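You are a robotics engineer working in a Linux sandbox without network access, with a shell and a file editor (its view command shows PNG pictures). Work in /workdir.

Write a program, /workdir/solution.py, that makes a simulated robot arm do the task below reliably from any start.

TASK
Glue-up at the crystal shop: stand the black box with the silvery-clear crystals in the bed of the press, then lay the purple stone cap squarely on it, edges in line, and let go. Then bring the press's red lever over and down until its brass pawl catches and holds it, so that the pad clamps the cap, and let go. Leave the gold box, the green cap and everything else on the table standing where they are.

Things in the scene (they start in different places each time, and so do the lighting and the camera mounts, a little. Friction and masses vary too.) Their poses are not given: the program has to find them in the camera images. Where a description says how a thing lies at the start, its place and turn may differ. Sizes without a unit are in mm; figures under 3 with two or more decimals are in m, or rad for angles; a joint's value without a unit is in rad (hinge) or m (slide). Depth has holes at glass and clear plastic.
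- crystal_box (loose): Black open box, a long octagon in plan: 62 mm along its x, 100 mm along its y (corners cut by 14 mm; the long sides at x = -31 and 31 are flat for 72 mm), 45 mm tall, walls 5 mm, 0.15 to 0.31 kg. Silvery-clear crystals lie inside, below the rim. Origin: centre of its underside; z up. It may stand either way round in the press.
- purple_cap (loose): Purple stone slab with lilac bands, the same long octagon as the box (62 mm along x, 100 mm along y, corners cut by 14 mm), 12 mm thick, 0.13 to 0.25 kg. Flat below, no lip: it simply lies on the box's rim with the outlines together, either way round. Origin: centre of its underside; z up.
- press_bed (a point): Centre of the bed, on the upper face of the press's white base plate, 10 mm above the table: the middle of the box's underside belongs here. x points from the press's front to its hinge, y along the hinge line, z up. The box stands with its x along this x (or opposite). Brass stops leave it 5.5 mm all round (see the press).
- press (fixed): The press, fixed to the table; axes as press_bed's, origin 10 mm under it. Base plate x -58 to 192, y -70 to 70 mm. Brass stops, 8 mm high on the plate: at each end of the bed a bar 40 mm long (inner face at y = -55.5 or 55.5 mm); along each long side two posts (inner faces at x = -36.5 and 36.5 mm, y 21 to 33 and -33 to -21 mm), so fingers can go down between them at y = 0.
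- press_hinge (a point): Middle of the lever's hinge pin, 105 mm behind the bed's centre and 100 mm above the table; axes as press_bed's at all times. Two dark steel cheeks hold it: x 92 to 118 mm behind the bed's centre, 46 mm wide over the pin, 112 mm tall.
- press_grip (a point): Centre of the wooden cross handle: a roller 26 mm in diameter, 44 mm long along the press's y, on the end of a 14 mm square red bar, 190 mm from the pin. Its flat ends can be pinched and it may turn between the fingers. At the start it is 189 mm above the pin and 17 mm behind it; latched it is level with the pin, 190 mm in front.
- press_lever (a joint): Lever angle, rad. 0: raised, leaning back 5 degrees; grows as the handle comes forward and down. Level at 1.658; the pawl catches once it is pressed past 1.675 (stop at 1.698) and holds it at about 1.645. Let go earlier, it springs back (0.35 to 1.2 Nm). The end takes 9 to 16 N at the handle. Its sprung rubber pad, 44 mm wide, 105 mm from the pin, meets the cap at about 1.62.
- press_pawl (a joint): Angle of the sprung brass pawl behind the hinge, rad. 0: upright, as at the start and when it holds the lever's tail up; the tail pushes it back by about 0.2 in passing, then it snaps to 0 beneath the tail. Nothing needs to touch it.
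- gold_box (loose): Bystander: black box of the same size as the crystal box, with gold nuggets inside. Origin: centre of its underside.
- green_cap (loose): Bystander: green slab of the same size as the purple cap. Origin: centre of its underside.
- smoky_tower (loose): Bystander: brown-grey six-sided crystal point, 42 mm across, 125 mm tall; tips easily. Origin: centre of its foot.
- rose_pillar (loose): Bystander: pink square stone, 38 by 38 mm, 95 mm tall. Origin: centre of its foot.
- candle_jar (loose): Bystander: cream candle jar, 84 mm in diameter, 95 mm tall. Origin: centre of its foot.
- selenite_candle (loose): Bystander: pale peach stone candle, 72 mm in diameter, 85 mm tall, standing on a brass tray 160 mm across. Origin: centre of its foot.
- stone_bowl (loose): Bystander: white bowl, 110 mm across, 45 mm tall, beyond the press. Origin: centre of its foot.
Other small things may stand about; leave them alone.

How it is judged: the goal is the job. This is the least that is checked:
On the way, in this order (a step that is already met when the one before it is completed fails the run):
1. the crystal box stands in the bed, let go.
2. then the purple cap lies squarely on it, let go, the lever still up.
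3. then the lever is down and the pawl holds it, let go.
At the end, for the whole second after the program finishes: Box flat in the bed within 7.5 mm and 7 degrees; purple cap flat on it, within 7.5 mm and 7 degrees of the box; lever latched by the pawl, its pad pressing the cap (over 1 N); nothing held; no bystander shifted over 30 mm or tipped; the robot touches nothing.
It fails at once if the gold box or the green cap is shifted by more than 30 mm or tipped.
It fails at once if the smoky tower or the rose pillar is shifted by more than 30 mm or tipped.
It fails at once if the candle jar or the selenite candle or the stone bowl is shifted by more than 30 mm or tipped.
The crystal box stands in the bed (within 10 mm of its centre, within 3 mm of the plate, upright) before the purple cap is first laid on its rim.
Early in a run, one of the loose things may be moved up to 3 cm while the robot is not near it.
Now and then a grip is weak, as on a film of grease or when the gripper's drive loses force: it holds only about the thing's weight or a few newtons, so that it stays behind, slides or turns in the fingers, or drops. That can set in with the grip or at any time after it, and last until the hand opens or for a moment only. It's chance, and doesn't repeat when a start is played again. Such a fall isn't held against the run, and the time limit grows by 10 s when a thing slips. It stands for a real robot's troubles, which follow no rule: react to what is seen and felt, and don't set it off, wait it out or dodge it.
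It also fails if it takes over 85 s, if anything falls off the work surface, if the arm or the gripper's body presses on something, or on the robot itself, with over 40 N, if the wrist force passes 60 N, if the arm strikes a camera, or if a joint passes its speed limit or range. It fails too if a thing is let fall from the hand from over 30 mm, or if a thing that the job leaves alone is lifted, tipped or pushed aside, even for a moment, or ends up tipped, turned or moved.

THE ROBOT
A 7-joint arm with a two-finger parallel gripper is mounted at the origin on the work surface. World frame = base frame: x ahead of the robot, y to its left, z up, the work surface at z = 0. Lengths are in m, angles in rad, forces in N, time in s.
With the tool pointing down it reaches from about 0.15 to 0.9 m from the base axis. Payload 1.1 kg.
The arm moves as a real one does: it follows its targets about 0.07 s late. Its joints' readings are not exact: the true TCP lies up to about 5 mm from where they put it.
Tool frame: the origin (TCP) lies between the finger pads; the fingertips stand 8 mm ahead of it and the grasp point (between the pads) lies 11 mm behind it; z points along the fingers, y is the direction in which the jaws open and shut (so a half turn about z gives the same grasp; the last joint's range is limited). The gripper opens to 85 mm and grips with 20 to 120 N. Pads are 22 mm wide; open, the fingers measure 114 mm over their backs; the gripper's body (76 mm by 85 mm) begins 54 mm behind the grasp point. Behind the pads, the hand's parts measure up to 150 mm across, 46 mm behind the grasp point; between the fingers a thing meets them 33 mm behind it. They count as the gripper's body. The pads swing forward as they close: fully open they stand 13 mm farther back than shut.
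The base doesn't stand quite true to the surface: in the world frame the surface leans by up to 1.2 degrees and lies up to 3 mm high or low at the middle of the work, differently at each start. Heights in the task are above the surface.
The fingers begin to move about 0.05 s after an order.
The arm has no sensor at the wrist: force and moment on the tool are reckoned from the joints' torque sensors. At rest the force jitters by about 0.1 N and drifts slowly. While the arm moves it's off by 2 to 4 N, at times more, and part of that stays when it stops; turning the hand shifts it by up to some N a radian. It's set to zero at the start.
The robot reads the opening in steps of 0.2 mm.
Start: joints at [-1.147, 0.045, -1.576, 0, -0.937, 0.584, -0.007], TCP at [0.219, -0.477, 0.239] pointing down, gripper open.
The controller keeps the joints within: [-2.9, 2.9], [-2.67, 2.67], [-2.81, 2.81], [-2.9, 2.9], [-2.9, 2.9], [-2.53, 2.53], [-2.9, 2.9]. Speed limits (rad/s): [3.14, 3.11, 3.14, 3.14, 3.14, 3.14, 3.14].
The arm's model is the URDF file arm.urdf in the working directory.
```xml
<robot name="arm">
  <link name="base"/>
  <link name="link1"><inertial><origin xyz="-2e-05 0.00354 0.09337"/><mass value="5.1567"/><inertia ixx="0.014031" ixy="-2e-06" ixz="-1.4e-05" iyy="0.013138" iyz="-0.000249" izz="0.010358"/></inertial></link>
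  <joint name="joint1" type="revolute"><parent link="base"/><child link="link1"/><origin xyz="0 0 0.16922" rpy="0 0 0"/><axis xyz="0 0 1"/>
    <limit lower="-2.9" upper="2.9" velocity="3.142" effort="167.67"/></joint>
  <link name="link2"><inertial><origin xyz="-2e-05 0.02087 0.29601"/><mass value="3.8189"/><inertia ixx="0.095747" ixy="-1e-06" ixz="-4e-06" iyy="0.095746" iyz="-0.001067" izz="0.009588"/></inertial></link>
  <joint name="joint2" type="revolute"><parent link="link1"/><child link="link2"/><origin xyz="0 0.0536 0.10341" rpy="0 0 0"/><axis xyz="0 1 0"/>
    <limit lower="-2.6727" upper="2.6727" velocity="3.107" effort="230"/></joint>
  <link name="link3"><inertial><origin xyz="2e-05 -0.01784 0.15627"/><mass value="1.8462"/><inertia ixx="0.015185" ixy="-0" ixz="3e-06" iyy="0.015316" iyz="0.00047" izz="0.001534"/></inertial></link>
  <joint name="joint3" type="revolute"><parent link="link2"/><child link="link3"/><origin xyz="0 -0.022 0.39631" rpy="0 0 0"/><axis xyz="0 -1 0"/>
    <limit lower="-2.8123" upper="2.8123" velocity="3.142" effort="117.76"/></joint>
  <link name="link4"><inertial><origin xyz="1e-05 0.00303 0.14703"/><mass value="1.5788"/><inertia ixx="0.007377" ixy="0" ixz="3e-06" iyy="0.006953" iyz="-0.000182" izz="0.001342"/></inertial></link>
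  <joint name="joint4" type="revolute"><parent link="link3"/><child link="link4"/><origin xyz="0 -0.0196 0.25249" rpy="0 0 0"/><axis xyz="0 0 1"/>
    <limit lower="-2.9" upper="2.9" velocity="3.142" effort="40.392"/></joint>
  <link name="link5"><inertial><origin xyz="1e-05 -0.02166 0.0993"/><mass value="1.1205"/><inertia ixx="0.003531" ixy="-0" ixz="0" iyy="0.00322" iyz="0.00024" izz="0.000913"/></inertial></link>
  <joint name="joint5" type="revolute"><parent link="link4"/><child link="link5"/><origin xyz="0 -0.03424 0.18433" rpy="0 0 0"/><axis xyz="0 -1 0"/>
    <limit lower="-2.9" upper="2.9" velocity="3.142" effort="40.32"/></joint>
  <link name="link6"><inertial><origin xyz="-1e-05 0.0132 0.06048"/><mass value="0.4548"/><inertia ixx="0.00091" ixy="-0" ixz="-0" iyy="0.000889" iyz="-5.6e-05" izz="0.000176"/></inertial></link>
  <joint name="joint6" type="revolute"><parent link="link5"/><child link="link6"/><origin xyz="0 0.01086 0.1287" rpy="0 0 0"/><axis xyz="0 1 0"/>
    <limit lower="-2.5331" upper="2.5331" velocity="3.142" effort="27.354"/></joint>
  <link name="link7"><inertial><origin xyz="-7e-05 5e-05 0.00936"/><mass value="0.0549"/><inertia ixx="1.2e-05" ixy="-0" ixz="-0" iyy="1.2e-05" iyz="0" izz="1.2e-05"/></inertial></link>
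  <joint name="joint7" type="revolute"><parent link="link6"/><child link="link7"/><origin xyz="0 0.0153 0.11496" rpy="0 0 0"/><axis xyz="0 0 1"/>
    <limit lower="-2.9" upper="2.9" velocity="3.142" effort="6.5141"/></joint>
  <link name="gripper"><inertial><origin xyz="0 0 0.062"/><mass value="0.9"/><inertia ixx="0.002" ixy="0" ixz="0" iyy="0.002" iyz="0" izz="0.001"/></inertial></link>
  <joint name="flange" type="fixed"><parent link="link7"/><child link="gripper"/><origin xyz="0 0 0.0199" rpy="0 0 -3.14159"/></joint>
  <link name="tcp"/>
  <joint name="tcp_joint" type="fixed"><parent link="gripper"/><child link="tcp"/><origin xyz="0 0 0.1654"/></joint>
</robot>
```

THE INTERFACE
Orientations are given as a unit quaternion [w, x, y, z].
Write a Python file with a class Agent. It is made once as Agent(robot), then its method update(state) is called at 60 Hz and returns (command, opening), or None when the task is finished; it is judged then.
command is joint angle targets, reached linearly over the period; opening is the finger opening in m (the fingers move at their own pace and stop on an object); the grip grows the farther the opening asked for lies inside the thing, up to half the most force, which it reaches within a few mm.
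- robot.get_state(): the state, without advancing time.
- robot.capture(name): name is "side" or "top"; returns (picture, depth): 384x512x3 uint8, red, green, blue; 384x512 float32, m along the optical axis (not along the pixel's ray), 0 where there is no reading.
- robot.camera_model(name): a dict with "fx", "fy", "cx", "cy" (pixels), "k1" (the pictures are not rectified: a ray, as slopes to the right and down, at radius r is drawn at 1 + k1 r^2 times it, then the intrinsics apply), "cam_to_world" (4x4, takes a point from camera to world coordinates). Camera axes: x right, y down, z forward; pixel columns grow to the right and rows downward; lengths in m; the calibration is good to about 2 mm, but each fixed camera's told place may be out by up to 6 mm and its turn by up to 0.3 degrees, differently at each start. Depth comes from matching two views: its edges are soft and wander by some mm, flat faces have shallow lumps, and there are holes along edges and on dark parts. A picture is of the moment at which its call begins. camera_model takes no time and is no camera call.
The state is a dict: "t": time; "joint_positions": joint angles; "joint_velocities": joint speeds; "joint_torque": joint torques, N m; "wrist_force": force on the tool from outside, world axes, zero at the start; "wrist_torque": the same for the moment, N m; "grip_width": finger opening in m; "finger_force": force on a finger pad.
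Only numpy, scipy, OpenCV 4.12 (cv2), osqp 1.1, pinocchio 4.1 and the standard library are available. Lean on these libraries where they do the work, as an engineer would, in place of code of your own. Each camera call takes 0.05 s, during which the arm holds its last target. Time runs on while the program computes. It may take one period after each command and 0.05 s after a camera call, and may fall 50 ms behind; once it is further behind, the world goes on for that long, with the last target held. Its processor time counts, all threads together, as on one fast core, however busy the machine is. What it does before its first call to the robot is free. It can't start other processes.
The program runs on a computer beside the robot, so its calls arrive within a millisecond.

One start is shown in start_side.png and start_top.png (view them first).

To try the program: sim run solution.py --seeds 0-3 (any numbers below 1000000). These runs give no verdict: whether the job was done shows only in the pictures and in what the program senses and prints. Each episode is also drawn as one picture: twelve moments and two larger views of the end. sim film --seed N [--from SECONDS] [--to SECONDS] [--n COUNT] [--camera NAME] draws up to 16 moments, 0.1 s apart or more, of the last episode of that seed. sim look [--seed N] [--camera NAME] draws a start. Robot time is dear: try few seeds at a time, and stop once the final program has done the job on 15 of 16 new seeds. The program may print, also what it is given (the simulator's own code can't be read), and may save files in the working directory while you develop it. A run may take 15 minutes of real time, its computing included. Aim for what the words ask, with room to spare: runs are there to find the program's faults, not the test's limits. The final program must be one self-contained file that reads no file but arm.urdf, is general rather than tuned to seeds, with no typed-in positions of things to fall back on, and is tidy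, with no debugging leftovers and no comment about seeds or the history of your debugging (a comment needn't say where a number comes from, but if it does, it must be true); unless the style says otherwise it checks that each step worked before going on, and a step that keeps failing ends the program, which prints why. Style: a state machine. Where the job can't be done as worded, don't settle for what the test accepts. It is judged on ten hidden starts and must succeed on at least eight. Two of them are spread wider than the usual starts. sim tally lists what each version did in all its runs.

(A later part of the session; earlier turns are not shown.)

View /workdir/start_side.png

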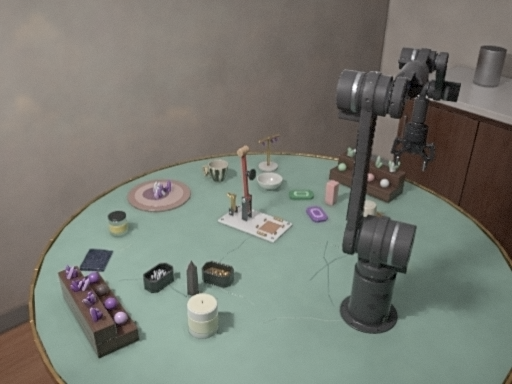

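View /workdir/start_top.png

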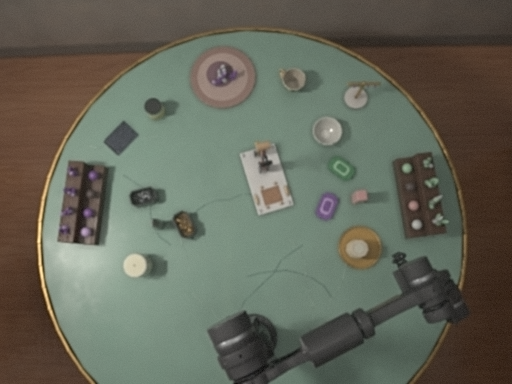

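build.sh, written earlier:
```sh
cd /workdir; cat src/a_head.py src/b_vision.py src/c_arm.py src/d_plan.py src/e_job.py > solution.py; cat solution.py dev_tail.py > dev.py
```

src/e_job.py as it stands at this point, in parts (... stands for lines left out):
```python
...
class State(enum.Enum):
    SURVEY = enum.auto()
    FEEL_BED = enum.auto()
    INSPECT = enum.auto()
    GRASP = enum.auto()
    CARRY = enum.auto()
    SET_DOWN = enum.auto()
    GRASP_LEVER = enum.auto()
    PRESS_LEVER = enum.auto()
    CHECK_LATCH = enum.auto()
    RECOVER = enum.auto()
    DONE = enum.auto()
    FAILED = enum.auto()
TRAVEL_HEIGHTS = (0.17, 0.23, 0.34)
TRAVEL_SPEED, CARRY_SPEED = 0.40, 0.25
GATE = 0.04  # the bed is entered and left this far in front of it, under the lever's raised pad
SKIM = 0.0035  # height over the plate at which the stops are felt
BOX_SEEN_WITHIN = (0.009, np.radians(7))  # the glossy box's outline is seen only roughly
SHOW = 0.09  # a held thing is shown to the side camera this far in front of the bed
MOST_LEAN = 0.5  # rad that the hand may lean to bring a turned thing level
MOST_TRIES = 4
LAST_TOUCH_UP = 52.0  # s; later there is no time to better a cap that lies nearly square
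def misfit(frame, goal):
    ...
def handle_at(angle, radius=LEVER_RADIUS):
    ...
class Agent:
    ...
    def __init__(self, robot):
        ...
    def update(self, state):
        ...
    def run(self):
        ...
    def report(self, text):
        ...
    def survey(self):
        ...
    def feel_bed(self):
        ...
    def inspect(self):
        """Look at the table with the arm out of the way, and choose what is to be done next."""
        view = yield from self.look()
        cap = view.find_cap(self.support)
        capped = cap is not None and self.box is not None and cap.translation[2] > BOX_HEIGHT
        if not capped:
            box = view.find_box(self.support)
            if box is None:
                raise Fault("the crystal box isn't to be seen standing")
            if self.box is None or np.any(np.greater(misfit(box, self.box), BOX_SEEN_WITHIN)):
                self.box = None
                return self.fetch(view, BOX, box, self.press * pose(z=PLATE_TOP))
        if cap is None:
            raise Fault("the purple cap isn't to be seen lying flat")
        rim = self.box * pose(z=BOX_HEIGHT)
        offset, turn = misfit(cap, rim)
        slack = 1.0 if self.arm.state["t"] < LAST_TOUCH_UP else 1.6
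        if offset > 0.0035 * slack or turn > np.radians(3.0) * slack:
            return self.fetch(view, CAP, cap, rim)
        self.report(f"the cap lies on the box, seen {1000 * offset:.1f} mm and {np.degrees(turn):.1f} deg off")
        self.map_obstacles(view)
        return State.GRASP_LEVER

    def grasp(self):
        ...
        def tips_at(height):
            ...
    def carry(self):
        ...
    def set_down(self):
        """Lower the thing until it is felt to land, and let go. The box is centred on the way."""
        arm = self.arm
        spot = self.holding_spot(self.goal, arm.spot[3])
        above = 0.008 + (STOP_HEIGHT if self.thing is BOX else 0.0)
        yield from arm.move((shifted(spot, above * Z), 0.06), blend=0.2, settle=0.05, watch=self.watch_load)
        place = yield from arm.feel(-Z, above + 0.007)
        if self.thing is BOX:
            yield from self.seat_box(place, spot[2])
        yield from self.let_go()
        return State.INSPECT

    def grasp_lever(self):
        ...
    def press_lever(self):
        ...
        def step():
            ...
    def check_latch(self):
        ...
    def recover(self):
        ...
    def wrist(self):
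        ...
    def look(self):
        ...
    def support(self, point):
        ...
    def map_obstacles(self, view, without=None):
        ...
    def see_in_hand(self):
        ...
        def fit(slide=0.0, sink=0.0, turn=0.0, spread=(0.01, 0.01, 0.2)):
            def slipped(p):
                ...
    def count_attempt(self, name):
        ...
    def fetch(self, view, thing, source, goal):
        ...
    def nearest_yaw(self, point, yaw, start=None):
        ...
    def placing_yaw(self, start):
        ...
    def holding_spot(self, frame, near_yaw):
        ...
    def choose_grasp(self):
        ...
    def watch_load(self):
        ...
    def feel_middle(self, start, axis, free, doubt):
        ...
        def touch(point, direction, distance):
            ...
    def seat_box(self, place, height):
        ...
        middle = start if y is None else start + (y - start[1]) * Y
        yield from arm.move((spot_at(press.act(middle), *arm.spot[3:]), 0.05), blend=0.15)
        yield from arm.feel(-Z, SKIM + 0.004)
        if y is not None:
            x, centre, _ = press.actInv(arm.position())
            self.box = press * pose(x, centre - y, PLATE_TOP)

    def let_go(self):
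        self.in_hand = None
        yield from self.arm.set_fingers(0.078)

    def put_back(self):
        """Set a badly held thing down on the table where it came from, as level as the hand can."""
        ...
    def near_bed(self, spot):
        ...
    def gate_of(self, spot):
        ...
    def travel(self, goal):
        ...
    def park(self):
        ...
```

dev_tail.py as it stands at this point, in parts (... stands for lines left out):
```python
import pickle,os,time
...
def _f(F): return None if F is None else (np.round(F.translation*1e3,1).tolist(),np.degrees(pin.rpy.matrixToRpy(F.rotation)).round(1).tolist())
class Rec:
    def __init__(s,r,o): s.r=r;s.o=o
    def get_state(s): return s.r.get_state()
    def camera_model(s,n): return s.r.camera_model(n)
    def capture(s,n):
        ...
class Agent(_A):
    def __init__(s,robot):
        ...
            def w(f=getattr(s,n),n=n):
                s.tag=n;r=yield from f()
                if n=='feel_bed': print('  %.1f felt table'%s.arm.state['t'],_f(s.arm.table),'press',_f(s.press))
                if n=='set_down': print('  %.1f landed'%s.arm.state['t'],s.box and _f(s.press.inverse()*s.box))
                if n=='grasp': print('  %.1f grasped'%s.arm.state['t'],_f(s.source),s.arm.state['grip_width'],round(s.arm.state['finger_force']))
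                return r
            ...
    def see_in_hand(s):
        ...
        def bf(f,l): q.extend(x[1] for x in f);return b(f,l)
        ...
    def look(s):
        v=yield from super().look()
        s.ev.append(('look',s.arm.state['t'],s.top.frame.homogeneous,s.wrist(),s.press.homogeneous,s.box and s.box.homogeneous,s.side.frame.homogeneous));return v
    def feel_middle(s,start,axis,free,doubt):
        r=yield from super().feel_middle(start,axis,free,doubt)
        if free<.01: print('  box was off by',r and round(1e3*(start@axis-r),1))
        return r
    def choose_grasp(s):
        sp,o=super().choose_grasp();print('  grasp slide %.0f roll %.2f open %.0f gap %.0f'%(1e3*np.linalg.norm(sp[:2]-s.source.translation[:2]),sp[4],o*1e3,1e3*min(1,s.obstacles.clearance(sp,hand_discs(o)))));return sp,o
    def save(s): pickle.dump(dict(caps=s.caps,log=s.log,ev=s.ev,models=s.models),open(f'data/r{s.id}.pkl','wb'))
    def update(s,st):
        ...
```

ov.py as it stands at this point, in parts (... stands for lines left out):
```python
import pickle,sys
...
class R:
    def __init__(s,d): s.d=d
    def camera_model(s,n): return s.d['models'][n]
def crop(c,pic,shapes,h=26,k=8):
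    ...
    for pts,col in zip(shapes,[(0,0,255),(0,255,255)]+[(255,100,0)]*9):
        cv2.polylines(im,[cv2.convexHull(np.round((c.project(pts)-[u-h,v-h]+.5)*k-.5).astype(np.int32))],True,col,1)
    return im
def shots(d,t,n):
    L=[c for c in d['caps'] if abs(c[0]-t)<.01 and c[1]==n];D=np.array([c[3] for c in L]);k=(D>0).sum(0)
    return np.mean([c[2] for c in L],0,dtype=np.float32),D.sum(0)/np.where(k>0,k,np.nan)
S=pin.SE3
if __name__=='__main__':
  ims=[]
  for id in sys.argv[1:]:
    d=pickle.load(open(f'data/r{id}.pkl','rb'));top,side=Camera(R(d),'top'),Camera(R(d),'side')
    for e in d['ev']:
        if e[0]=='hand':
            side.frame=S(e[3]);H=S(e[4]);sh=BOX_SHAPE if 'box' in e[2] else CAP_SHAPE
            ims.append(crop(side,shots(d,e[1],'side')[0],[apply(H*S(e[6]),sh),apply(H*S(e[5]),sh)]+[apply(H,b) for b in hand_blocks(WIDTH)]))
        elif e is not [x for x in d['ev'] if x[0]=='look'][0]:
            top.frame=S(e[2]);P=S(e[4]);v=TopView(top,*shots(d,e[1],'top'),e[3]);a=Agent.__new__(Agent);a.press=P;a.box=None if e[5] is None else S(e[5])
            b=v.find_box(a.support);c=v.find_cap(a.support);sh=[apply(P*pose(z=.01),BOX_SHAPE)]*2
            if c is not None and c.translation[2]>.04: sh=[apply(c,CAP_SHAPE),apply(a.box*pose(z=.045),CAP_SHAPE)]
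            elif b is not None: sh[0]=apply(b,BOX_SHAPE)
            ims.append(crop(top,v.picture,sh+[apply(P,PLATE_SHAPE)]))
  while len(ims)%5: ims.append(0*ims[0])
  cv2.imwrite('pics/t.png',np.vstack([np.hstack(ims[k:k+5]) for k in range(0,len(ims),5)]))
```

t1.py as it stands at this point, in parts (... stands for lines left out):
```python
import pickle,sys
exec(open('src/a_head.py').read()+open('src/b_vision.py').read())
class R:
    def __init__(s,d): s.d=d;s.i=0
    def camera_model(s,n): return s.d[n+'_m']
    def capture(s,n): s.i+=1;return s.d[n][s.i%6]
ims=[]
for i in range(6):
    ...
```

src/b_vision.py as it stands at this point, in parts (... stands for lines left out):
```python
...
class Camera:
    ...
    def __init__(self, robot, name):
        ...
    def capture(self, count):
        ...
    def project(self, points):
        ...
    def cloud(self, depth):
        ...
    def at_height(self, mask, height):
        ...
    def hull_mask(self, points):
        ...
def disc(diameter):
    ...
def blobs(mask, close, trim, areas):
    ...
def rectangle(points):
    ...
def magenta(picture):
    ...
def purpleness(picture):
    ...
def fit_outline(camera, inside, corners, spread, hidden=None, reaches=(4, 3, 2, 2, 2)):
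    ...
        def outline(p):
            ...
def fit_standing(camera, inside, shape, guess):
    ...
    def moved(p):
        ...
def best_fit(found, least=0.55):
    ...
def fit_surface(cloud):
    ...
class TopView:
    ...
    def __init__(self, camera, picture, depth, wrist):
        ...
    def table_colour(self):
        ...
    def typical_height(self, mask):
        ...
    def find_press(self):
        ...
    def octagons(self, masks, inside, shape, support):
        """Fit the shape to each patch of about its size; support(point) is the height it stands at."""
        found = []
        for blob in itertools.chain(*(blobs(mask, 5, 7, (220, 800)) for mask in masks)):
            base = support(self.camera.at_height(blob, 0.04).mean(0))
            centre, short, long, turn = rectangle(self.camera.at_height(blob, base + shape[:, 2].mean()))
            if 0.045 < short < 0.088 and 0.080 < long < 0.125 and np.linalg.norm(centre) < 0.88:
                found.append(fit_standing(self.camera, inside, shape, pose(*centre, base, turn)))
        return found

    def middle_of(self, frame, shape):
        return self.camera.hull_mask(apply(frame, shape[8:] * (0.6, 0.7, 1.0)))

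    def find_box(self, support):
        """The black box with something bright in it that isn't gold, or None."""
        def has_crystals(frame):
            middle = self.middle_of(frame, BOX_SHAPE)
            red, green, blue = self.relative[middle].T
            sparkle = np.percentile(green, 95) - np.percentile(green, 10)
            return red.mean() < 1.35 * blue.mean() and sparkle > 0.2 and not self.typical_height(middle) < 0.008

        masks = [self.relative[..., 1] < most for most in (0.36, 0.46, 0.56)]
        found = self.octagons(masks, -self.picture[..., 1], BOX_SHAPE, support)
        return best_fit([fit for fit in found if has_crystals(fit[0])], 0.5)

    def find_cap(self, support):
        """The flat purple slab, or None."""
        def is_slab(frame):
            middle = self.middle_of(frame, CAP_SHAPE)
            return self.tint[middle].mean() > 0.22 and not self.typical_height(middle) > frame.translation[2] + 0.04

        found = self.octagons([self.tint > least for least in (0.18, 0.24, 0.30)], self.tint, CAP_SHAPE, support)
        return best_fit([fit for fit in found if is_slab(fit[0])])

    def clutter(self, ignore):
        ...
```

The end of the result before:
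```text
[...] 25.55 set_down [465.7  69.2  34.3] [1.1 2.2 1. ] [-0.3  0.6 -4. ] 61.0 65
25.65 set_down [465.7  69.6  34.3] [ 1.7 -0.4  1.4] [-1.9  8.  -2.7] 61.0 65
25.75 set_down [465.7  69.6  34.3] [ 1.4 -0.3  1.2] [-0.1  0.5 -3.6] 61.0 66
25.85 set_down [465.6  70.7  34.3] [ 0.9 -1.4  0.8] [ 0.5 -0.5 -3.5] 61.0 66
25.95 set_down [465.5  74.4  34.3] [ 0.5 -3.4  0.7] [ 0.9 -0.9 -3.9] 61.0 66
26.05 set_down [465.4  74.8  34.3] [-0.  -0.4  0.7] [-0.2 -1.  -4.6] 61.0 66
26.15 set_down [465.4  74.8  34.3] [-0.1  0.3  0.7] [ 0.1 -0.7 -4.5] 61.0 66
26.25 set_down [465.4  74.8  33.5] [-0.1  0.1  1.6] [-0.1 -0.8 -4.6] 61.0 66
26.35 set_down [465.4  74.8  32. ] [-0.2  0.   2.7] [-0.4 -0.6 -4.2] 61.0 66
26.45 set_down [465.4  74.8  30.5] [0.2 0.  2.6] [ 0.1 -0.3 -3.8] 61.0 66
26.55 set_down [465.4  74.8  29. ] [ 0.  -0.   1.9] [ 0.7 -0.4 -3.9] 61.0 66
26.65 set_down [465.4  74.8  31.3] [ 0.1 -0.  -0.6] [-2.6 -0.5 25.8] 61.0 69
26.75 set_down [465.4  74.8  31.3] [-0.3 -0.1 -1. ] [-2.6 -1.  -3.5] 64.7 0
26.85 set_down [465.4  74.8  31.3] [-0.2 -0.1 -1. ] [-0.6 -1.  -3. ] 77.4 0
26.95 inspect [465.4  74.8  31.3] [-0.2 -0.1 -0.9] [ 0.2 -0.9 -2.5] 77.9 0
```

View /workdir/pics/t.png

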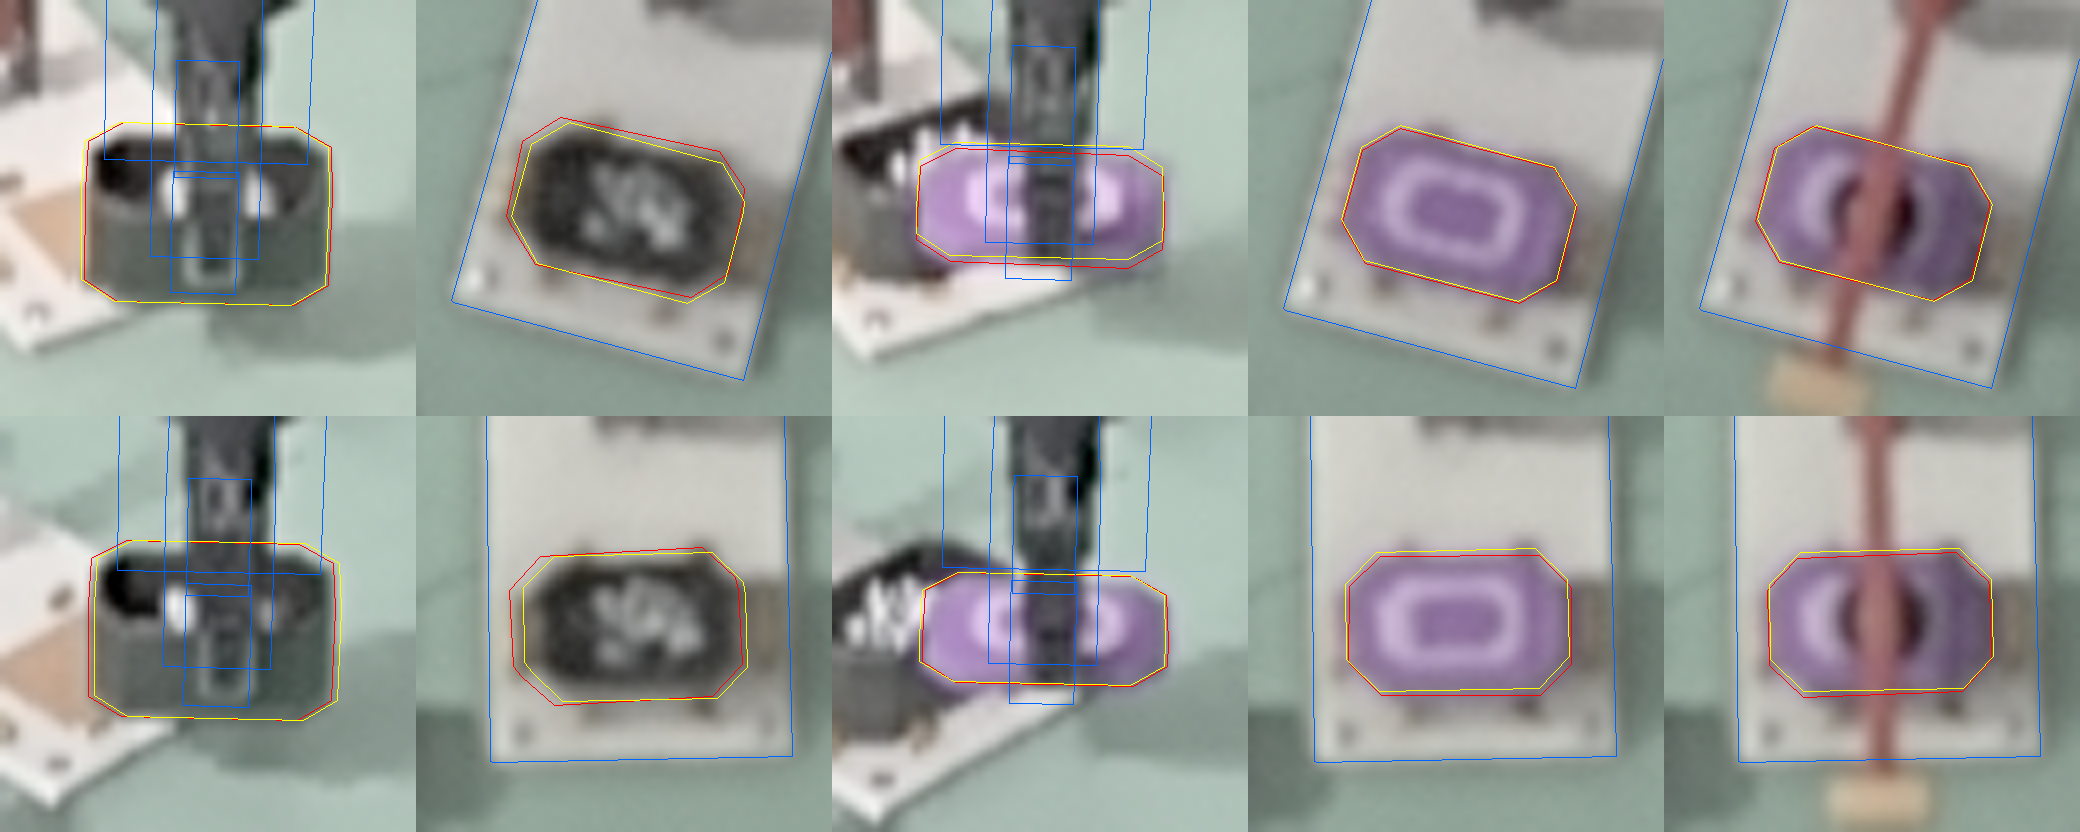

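```bash
cd /workdir; python3 - <<'E'
s=open('src/e_job.py').read()
s=s.replace('''        above = 0.008 + (STOP_HEIGHT if self.thing is BOX else 0.0)
        yield from arm.move((shifted(spot, above * Z), 0.06), blend=0.2, settle=0.05, watch=self.watch_load)
        place = yield from arm.feel(-Z, above + 0.007)
''','''        yield from arm.move((shifted(spot, 0.014 * Z), 0.06), blend=0.15, settle=0.05, watch=self.watch_load)
        place = yield from arm.feel(-Z, 0.022)
''')
open('src/e_job.py','w').write(s)
s=open('dev_tail.py').read()
s=s.replace("        v=yield from super().look()\n","        v=yield from super().look()\n        if s.tag=='check_latch': s.side.capture(8)\n")
s=s.replace("    def let_go","XX").replace("    def choose_grasp","""    def let_go(s):
        print('  let go at',_f(s.press.inverse()*s.arm.frame()*s.in_hand));yield from super().let_go()
    def choose_grasp""")
s=s.replace("                if n=='set_down': print('  %.1f landed'%s.arm.state['t'],s.box and _f(s.press.inverse()*s.box))\n","")
open('dev_tail.py','w').write(s)
E
sh build.sh; sim run dev.py --seeds 4-9
```

```text
seed 4: ran (55.99 s, 0.79 s of it while the program computed)
  peaks (forces smoothed over 0.04 s; joint_speed as a share of its limit): {'wrist_N': 31.13, 'joint_speed': 0.44}
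  printed:
    id 4920
      10.9 felt table ([1.3, -2.5, 9.5], [-0.3, 0.9, 0.0]) press ([534.3, 32.9, 0.0], [0.0, 0.0, -14.8])
      grasp slide 0 roll 0.00 open 85 gap 44
      17.7 grasped ([558.3, 327.8, 0.0], [0.0, -0.0, 72.9]) 0.06125 61
      in hand ([0.0, 0.0, -20.3], [0.0, -0.0, 0.0]) -> ([0.0, 4.1, -20.5], [-0.0, -0.0, 0.0]) q 0.90 0.90
      box was off by 3.3
      let go at ([0.6, -3.1, 8.2], [-0.0, 0.0, 180.0])
      grasp slide 0 roll 0.00 open 85 gap 34
      34.2 grasped ([491.5, -274.4, -0.4], [0.0, -0.0, 12.9]) 0.06027 64
      in hand ([0.0, 0.0, -4.3], [0.0, -0.0, 0.0]) -> ([0.0, -1.0, -4.7], [0.0, -0.0, 0.0]) q 0.85 0.85
      let go at ([0.6, 0.2, 55.2], [0.0, -0.0, 180.0])
     42.1 s  the cap lies on the box, seen 1.6 mm and 0.6 deg off
     54.1 s  the job is done
seed 5: ran (53.03 s, 1.16 s of it while the program computed)
  peaks (forces smoothed over 0.04 s; joint_speed as a share of its limit): {'wrist_N': 25.17, 'joint_speed': 0.47}
  printed:
    id 4780
      11.2 felt table ([-2.5, -3.4, -1.9], [1.1, 0.0, 0.0]) press ([528.1, 8.1, 0.0], [0.0, 0.0, -7.7])
      grasp slide 0 roll 0.00 open 85 gap 59
      18.1 grasped ([632.7, -329.5, 0.0], [0.0, -0.0, 126.4]) 0.06125 61
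      in hand ([0.0, 0.0, -20.3], [0.0, -0.0, 0.0]) -> ([0.0, 0.3, -20.4], [-0.0, -0.0, 0.0]) q 0.88 0.88
      box was off by 2.9
      let go at ([0.2, -2.8, 8.3], [-0.0, 0.0, 180.0])
      grasp slide 0 roll 0.00 open 85 gap 11
     33.4 s  GRASP: the fingers closed to 47 mm, not 62
      grasp slide 0 roll 0.00 open 85 gap 5
      42.0 grasped ([524.1, 9.2, 10.0], [0.0, -0.0, 170.0]) 0.06125 62
      box was off by -0.1
      let go at ([0.4, 0.2, 9.7], [-0.0, 0.0, 180.0])
     50.1 s  GRASP: there is no room for the hand at the crystal box
     51.5 s  INSPECT: the crystal box isn't in place after 4 tries
     51.5 s  giving up: that step keeps failing
seed 6: ran (61.41 s, 0.86 s of it while the program computed)
  peaks (forces smoothed over 0.04 s; joint_speed as a share of its limit): {'wrist_N': 29.61, 'joint_speed': 0.48}
  printed:
    id 5020
      10.9 felt table ([-1.3, 0.7, 7.8], [-0.1, 0.8, 0.0]) press ([444.6, 22.6, 0.0], [0.0, 0.0, -12.8])
     13.0 s  GRASP: there is no room for the hand at the crystal box
      grasp slide 0 roll 0.00 open 85 gap 40
      19.2 grasped ([508.4, 450.9, 0.0], [0.0, -0.0, 129.0]) 0.061495 61
      in hand ([0.0, 0.0, -20.3], [0.0, -0.0, 0.0]) -> ([0.0, 1.4, -20.3], [0.0, -0.0, 0.0]) q 0.86 0.86
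      box was off by 1.4
      let go at ([0.2, -1.3, 6.9], [0.0, -0.0, -0.0])
      grasp slide 0 roll 0.00 open 85 gap 52
      36.2 grasped ([580.2, -255.5, -0.6], [0.0, -0.0, 113.7]) 0.06027 64
      in hand ([0.0, 0.0, -4.3], [0.0, -0.0, 0.0]) -> ([0.0, -2.7, -4.6], [0.0, -0.0, 0.0]) q 0.93 0.93
      let go at ([0.5, -0.0, 55.4], [-0.0, -0.0, -0.0])
     47.6 s  the cap lies on the box, seen 2.3 mm and 1.2 deg off
     59.6 s  the job is done
seed 7: ran (55.73 s, 0.83 s of it while the program computed)
  peaks (forces smoothed over 0.04 s; joint_speed as a share of its limit): {'wrist_N': 33.07, 'joint_speed': 0.47}
  printed:
    id 5561
      11.0 felt table ([-3.5, -1.3, -5.0], [0.8, -0.6, 0.0]) press ([481.8, 24.1, 0.0], [0.0, 0.0, -9.4])
      grasp slide 0 roll 0.00 open 85 gap 31
      17.6 grasped ([363.4, 344.4, 0.0], [0.0, -0.0, 77.8]) 0.06125 61
      in hand ([0.0, 0.0, -20.3], [0.0, -0.0, 0.0]) -> ([0.0, 5.5, -20.5], [-0.0, -0.0, 0.0]) q 0.98 0.98
      box was off by 2.9
      let go at ([0.2, -2.9, 8.3], [0.0, -0.0, 180.0])
      grasp slide 0 roll 0.00 open 85 gap 50
      34.2 grasped ([556.4, -301.6, -0.1], [0.0, -0.0, 114.4]) 0.06027 64
      in hand ([0.0, 0.0, -4.3], [0.0, -0.0, 0.0]) -> ([0.0, 3.4, -4.5], [0.0, -0.0, 0.0]) q 0.98 0.98
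      let go at ([0.4, -0.2, 55.4], [0.0, 0.0, 180.0])
     42.0 s  the cap lies on the box, seen 0.8 mm and 0.5 deg off
     53.9 s  the job is done
seed 8: ran (56.97 s, 0.53 s of it while the program computed)
  peaks (forces smoothed over 0.04 s; joint_speed as a share of its limit): {'wrist_N': 31.92, 'joint_speed': 0.58}
  printed:
    id 7738
      11.2 felt table ([-4.0, -0.9, 1.6], [-0.1, 0.4, 0.0]) press ([531.5, 44.0, 0.0], [0.0, -0.0, 9.7])
      grasp slide 0 roll 0.00 open 85 gap 42
      17.6 grasped ([432.7, -243.4, 0.0], [0.0, -0.0, 35.3]) 0.06125 61
      in hand ([0.0, 0.0, -20.3], [0.0, -0.0, 0.0]) -> ([0.0, -2.2, -20.6], [-0.0, -0.0, 0.0]) q 0.97 0.97
      box was off by 2.8
      let go at ([-0.6, -2.8, 9.1], [-0.0, -0.2, 180.0])
      grasp slide 0 roll 0.00 open 85 gap 21
      34.1 grasped ([511.6, -464.8, 0.3], [0.0, -0.0, 116.4]) 0.06027 64
      in hand ([0.0, 0.0, -4.3], [0.0, -0.0, 0.0]) -> ([0.0, -0.8, -4.5], [0.0, -0.0, 0.0]) q 0.96 0.96
      let go at ([-0.4, 0.1, 55.4], [-0.0, -0.0, 180.0])
     43.1 s  the cap lies on the box, seen 1.7 mm and 0.6 deg off
     55.1 s  the job is done
seed 9: ran (55.38 s, 0.59 s of it while the program computed)
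  peaks (forces smoothed over 0.04 s; joint_speed as a share of its limit): {'wrist_N': 30.45, 'joint_speed': 0.72}
  printed:
    id 7060
      10.2 felt table ([-11.2, -4.6, 4.2], [-0.5, 0.7, 0.0]) press ([464.5, -95.5, 0.0], [0.0, -0.0, 9.4])
      grasp slide 0 roll 0.00 open 85 gap 27
      16.7 grasped ([497.1, -279.0, 0.0], [0.0, -0.0, 68.2]) 0.06125 61
      in hand ([0.0, 0.0, -20.3], [0.0, -0.0, 0.0]) -> ([0.0, 5.0, -20.3], [-0.0, -0.0, 0.0]) q 0.98 0.98
      box was off by 3.6
      let go at ([0.6, -3.9, 9.4], [0.1, 0.1, 180.0])
      grasp slide 0 roll 0.00 open 85 gap 19
      33.3 grasped ([342.5, -275.1, 0.3], [0.0, -0.0, 86.6]) 0.06027 64
      in hand ([0.0, 0.0, -4.3], [0.0, -0.0, 0.0]) -> ([0.0, 3.2, -4.3], [0.0, -0.0, 0.0]) q 0.95 0.95
      let go at ([0.8, -0.0, 55.6], [-0.0, 0.0, -180.0])
     41.5 s  the cap lies on the box, seen 3.0 mm and 1.4 deg off
     53.5 s  the job is done
seed 4 drawn, picture: /workdir/pics/film_20_4.png
seed 5 drawn, picture: /workdir/pics/film_20_5.png
seed 6 drawn, picture: /workdir/pics/film_20_6.png
seed 7 drawn, picture: /workdir/pics/film_20_7.png
seed 8 drawn, picture: /workdir/pics/film_20_8.png
seed 9 drawn, picture: /workdir/pics/film_20_9.png
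6 run
```

```bash
cd /workdir; cat > t5.py <<'E'
exec(open('ov.py').read().split("if __name__")[0])
ims=[]
for id in sys.argv[1:]:
  d=pickle.load(open(f'data/r{id}.pkl','rb'));top=Camera(R(d),'top')
  for e in [e for e in d['ev'] if e[0]=='look'][:3]:
    top.frame=S(e[2]);P=S(e[4]);v=TopView(top,*shots(d,e[1],'top'),e[3]);a=Agent.__new__(Agent);a.press=P;a.box=None
    im=cv2.resize(v.picture.astype(np.uint8)[...,::-1],None,fx=2,fy=2,interpolation=cv2.INTER_CUBIC);print(id,e[1])
    for F,q in v.octagons([v.relative[...,1]<m for m in(.36,.46,.56)],-v.picture[...,1],BOX_SHAPE,a.support):
        m=v.middle_of(F,BOX_SHAPE);r,g,b=v.relative[m].T
        print('  ',F.translation.round(3),'q %.2f r/b %.2f spark %.2f h %.3f'%(q,r.mean()/b.mean(),np.percentile(g,95)-np.percentile(g,10),v.typical_height(m)))
        cv2.polylines(im,[cv2.convexHull(np.round(top.project(apply(F,BOX_SHAPE))*2+.5).astype(np.int32))],True,(0,0,255),1)
    ims.append(im[160:640,140:900])
while len(ims)%3: ims.append(0*ims[0])
cv2.imwrite('pics/t.png',np.vstack([np.hstack(ims[k:k+3]) for k in range(0,len(ims),3)]))
E
python3 t5.py 4780 5020
```

View /workdir/pics/t.png

```text
4780 13.4333
   [0.553 0.343 0.   ] q 0.83 r/b 1.74 spark 0.49 h 0.023
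   [ 0.203 -0.002  0.   ] q 0.45 r/b 1.08 spark 0.28 h 0.479
   [-0.103 -0.042  0.   ] q 0.41 r/b 1.07 spark 0.41 h 0.321
   [ 0.633 -0.33   0.   ] q 0.80 r/b 1.06 spark 0.70 h 0.028
   [0.553 0.343 0.   ] q 0.83 r/b 1.74 spark 0.49 h 0.023
4780 29.2667
   [0.553 0.343 0.   ] q 0.87 r/b 1.74 spark 0.48 h 0.024
   [0.524 0.009 0.01 ] q 0.57 r/b 1.06 spark 0.62 h 0.032
   [0.218 0.002 0.   ] q 0.58 r/b 1.08 spark 0.22 h 0.474
   [ 0.014 -0.044  0.   ] q 0.36 r/b 1.08 spark 0.30 h 0.547
   [-0.101 -0.042  0.   ] q 0.32 r/b 1.07 spark 0.42 h 0.323
   [0.553 0.343 0.   ] q 0.83 r/b 1.74 spark 0.48 h 0.024
   [0.524 0.009 0.01 ] q 0.57 r/b 1.06 spark 0.62 h 0.032
4780 35.9667
   [0.553 0.343 0.   ] q 0.83 r/b 1.74 spark 0.48 h 0.021
   [0.525 0.008 0.01 ] q 0.52 r/b 1.06 spark 0.62 h 0.033
   [0.218 0.001 0.   ] q 0.53 r/b 1.08 spark 0.22 h 0.472
   [-0.094 -0.043  0.   ] q 0.35 r/b 1.07 spark 0.52 h 0.326
   [0.553 0.343 0.   ] q 0.83 r/b 1.74 spark 0.48 h 0.021
   [0.524 0.009 0.01 ] q 0.57 r/b 1.06 spark 0.63 h 0.033
5020 12.9833
   [-0.06   0.079  0.   ] q 0.67 r/b 1.07 spark 0.30 h 0.325
   [0.508 0.451 0.   ] q 0.67 r/b 1.05 spark 0.62 h 0.023
   [ 0.382 -0.24   0.   ] q 1.00 r/b 1.42 spark 0.21 h 0.025
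5020 14.0583
   [-0.057  0.079  0.   ] q 0.62 r/b 1.07 spark 0.28 h 0.322
   [0.508 0.451 0.   ] q 0.69 r/b 1.05 spark 0.63 h 0.023
   [ 0.381 -0.24   0.   ] q 1.00 r/b 1.42 spark 0.22 h 0.026
5020 30.675
   [-0.06   0.079  0.   ] q 0.65 r/b 1.07 spark 0.29 h 0.323
   [0.449 0.024 0.01 ] q 0.63 r/b 1.06 spark 0.47 h 0.037
   [ 0.382 -0.24   0.   ] q 1.00 r/b 1.42 spark 0.20 h 0.026
```

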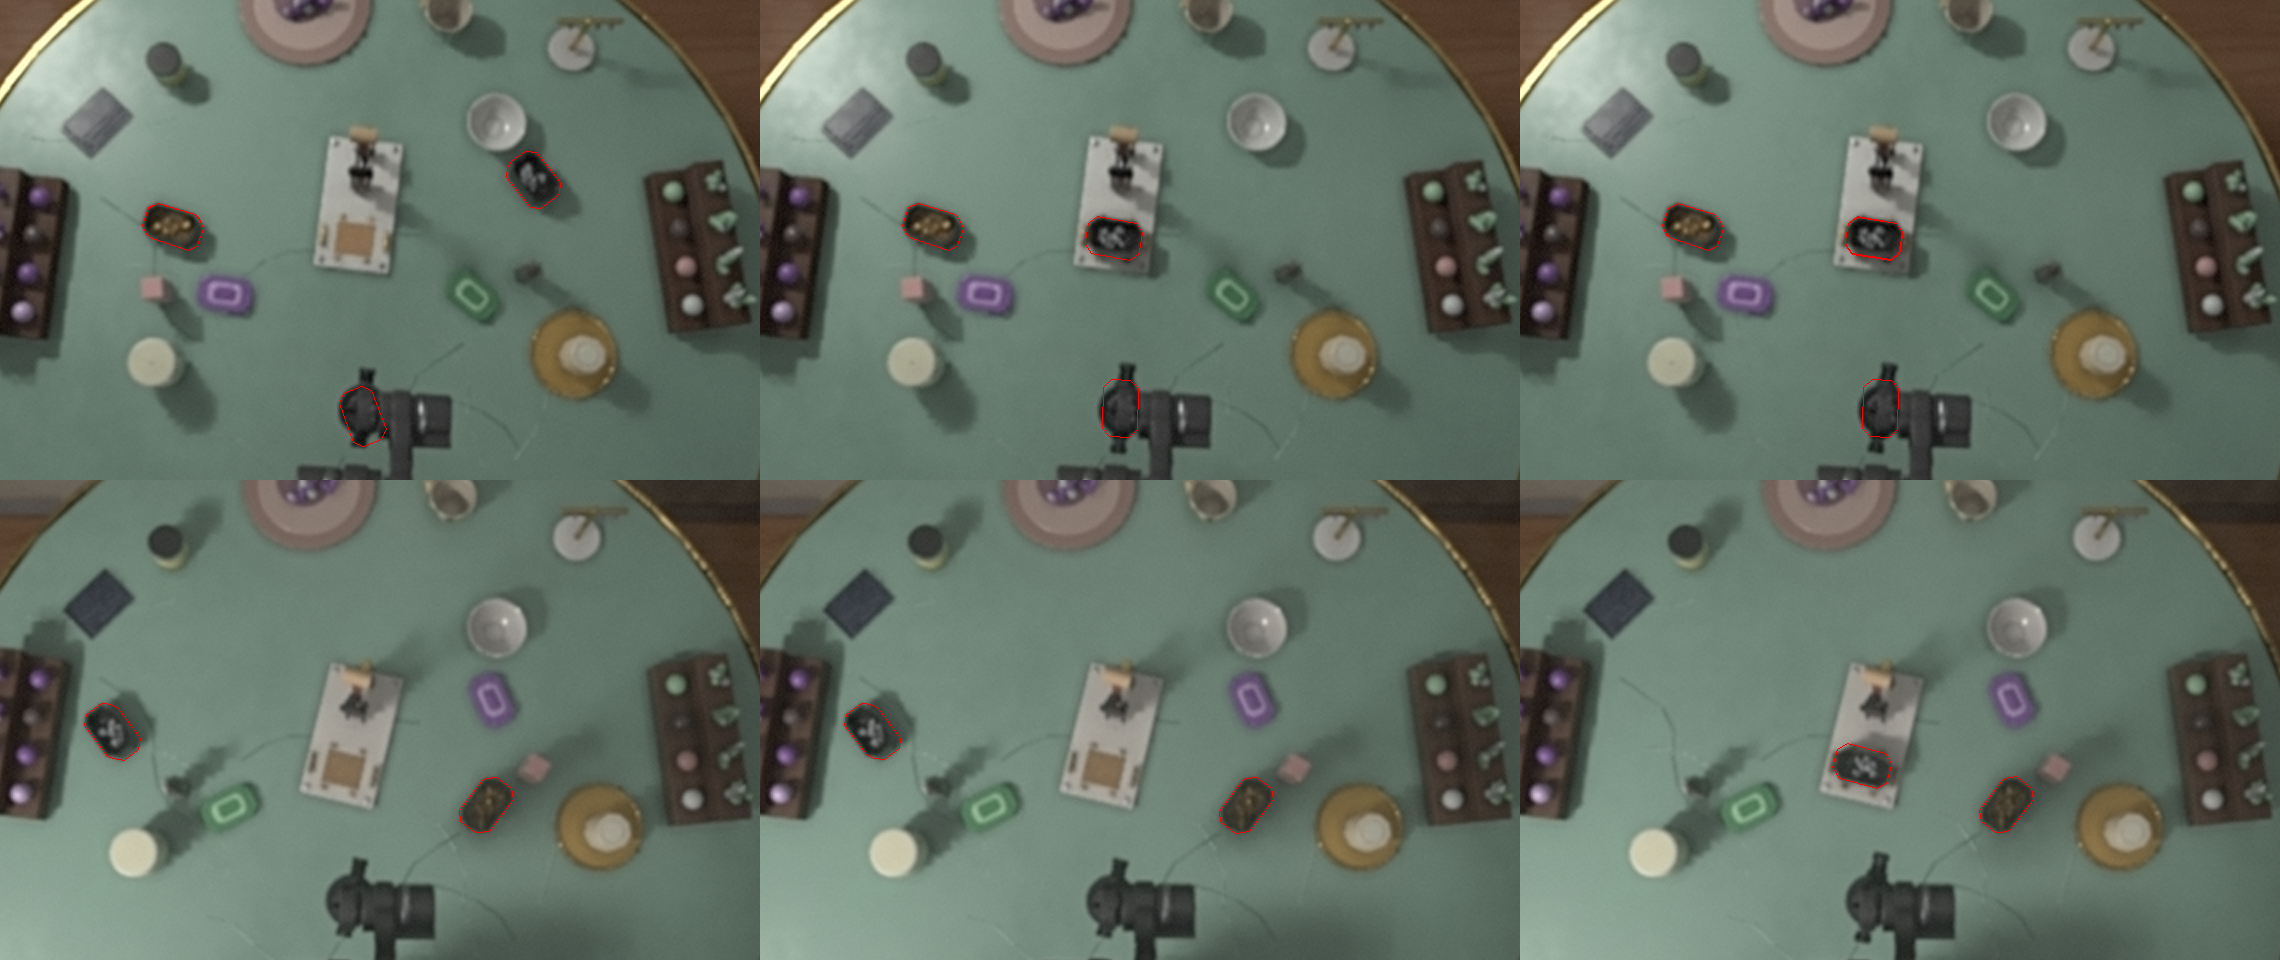

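```bash
cd /workdir; python3 - <<'E'
s=open('src/b_vision.py').read()
a=s.index("    def find_box(");b=s.index("    def find_cap(")
s=s[:a]+'''    def has_crystals(self, frame):
        """Whether there is an open box at this frame, with something bright in it that isn't gold."""
        middle = self.middle_of(frame, BOX_SHAPE)
        red, green, blue = self.relative[middle].T
        dim, bright = np.percentile(green, (10, 95))
        lit = green > np.median(green)
        return (0.008 < self.typical_height(middle) < frame.translation[2] + 0.06 and dim < 0.5
                and bright - dim > 0.12 and 0.85 < red[lit].mean() / blue[lit].mean() < 1.25)

    def find_box(self, support):
        masks = [self.relative[..., 1] < most for most in (0.3, 0.38, 0.46, 0.54, 0.62)]
        found = self.octagons(masks, -self.picture[..., 1], BOX_SHAPE, support)
        return best_fit([fit for fit in found if self.has_crystals(fit[0])], 0.4)

'''+s[b:]
s=s.replace("blobs(mask, 5, 7, (220, 800))","blobs(mask & ~self.arm, 5, 7, (220, 800))")
s=s.replace('''        """The flat purple slab, or None."""\n''','')
open('src/b_vision.py','w').write(s)
s=open('src/e_job.py').read()
s=s.replace('''            if box is None:
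                raise''','''            if box is None and self.box is not None and view.has_crystals(self.box):
                box = self.box
            if box is None:
                raise''')
open('src/e_job.py','w').write(s)
E
sh build.sh
cat > t6.py <<'E'
exec(open('ov.py').read().split("if __name__")[0])
truth={'9764':3.8,'5545':3.6,'4920':3.3,'4780':2.9,'5020':1.4,'5561':2.9,'7738':2.8,'7060':3.6}
ims=[]
for id,off in truth.items():
    d=pickle.load(open(f'data/r{id}.pkl','rb'));top,side=Camera(R(d),'top'),Camera(R(d),'side')
    e=[e for e in d['ev'] if e[0]=='hand'][0];L=[e for e in d['ev'] if e[0]=='look'];P=S(L[0][4])
    side.frame=S(e[3]);H=S(e[4]);sg=np.sign(H.rotation[:,1]@P.rotation[:,1]);true=pose(0,sg*off/1e3)*S(e[6])
    pic=shots(d,e[1],'side')[0];hid=np.any([side.hull_mask(apply(H,p)) for p in hand_blocks(WIDTH)],0);o=[]
    for g in(.3,1,2.2):
        p,q=fit_outline(side,-(pic[...,1]+3)**g,lambda p:apply(H*pose(0,p[0],p[1])*true,BOX_SHAPE),[.01,.01],hid);o.append((p*1e3*[sg,1]).round(1))
    t0=min(c[0] for c in d['caps']);sp=shots(d,t0,'side')[0];ac=side.frame.rotation[:,:2]
    for f in(purpleness(sp),magenta(sp),sp[...,0].copy()):
        p,q=fit_outline(side,f,lambda p:apply(P,PLATE_SHAPE)+ac@p,[.02,.02]);o.append((p*1e3).round(1))
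    top.frame=S(L[-2][2]);v=TopView(top,*shots(d,L[-2][1],'top'),L[-2][3]);a=Agent.__new__(Agent);a.press=P;a.box=P*pose(z=.01);c=v.find_cap(a.support)
    print(id,*o,'cap',((P.inverse()*c).translation*1e3).round(1))
    im=crop(side,pic,[apply(H*true,BOX_SHAPE),apply(H*S(e[6]),BOX_SHAPE)]+[apply(H,b) for b in hand_blocks(WIDTH)[:2]],h=22,k=11)
    if [c for c in d['caps'] if abs(c[0]-L[-1][1])<.01 and c[1]=='side']:
        ims+=[im,crop(side,shots(d,L[-1][1],'side')[0],[np.array([P.act(.04*Z)])],h=22,k=11)]
while len(ims)%4: ims.append(0*ims[0])
cv2.imwrite('pics/t.png',np.vstack([np.hstack(ims[k:k+4]) for k in range(0,len(ims),4)]))
E
python3 t6.py
```

View /workdir/pics/t.png

```text
9764 [-3.9 -2.7] [-3.9 -2.8] [-3.9 -3.1] [-0. -0.] [0.9 0.9] [-0.2 -0.4] cap [-0.1 -0.3 55. ]
5545 [-3.3 -2.5] [-3.5 -2.4] [-3.6 -2.4] [ 0. -0.] [1.2 0.6] [-0.4 -0.6] cap [-2.3 -1.2 55. ]
4920 [-3.3 -1.5] [-3.4 -1.5] [-3.7 -1.9] [-0.  -0.1] [0.7 0.9] [-0.3 -0.5] cap [-0.4 -1.  55. ]
4780 [-2.7 -0.4] [-2.9 -0.7] [-3.  -1.4] [0. 0.] [1.2 0.9] [-0.6 -0.8] cap [-131.5  223.8    0. ]
5020 [-1.4 -0.9] [-1.4 -0.5] [-1.2 -0.4] [-0. -0.] [-0.3  0.8] [ 0.2 -0.5] cap [ 2.  -1.4 55. ]
5561 [-2.9 -1.4] [-3.1 -1.3] [-3.1 -1.2] [-0. -0.] [1.2 1.3] [-0.2 -0.3] cap [-0.2 -0.7 55. ]
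7738 [-2.8 -1.6] [-2.7 -1.6] [-2.6 -1.7] [0. 0.] [1.  0.4] [-0.1 -0.1] cap [-2.  -0.8 55. ]
7060 [-3.5  0.3] [-3.6  0.2] [-3.7  0.1] [0.1 0. ] [0.6 0.8] [-0.2 -0.6] cap [-2.4 -0.6 55. ]
```

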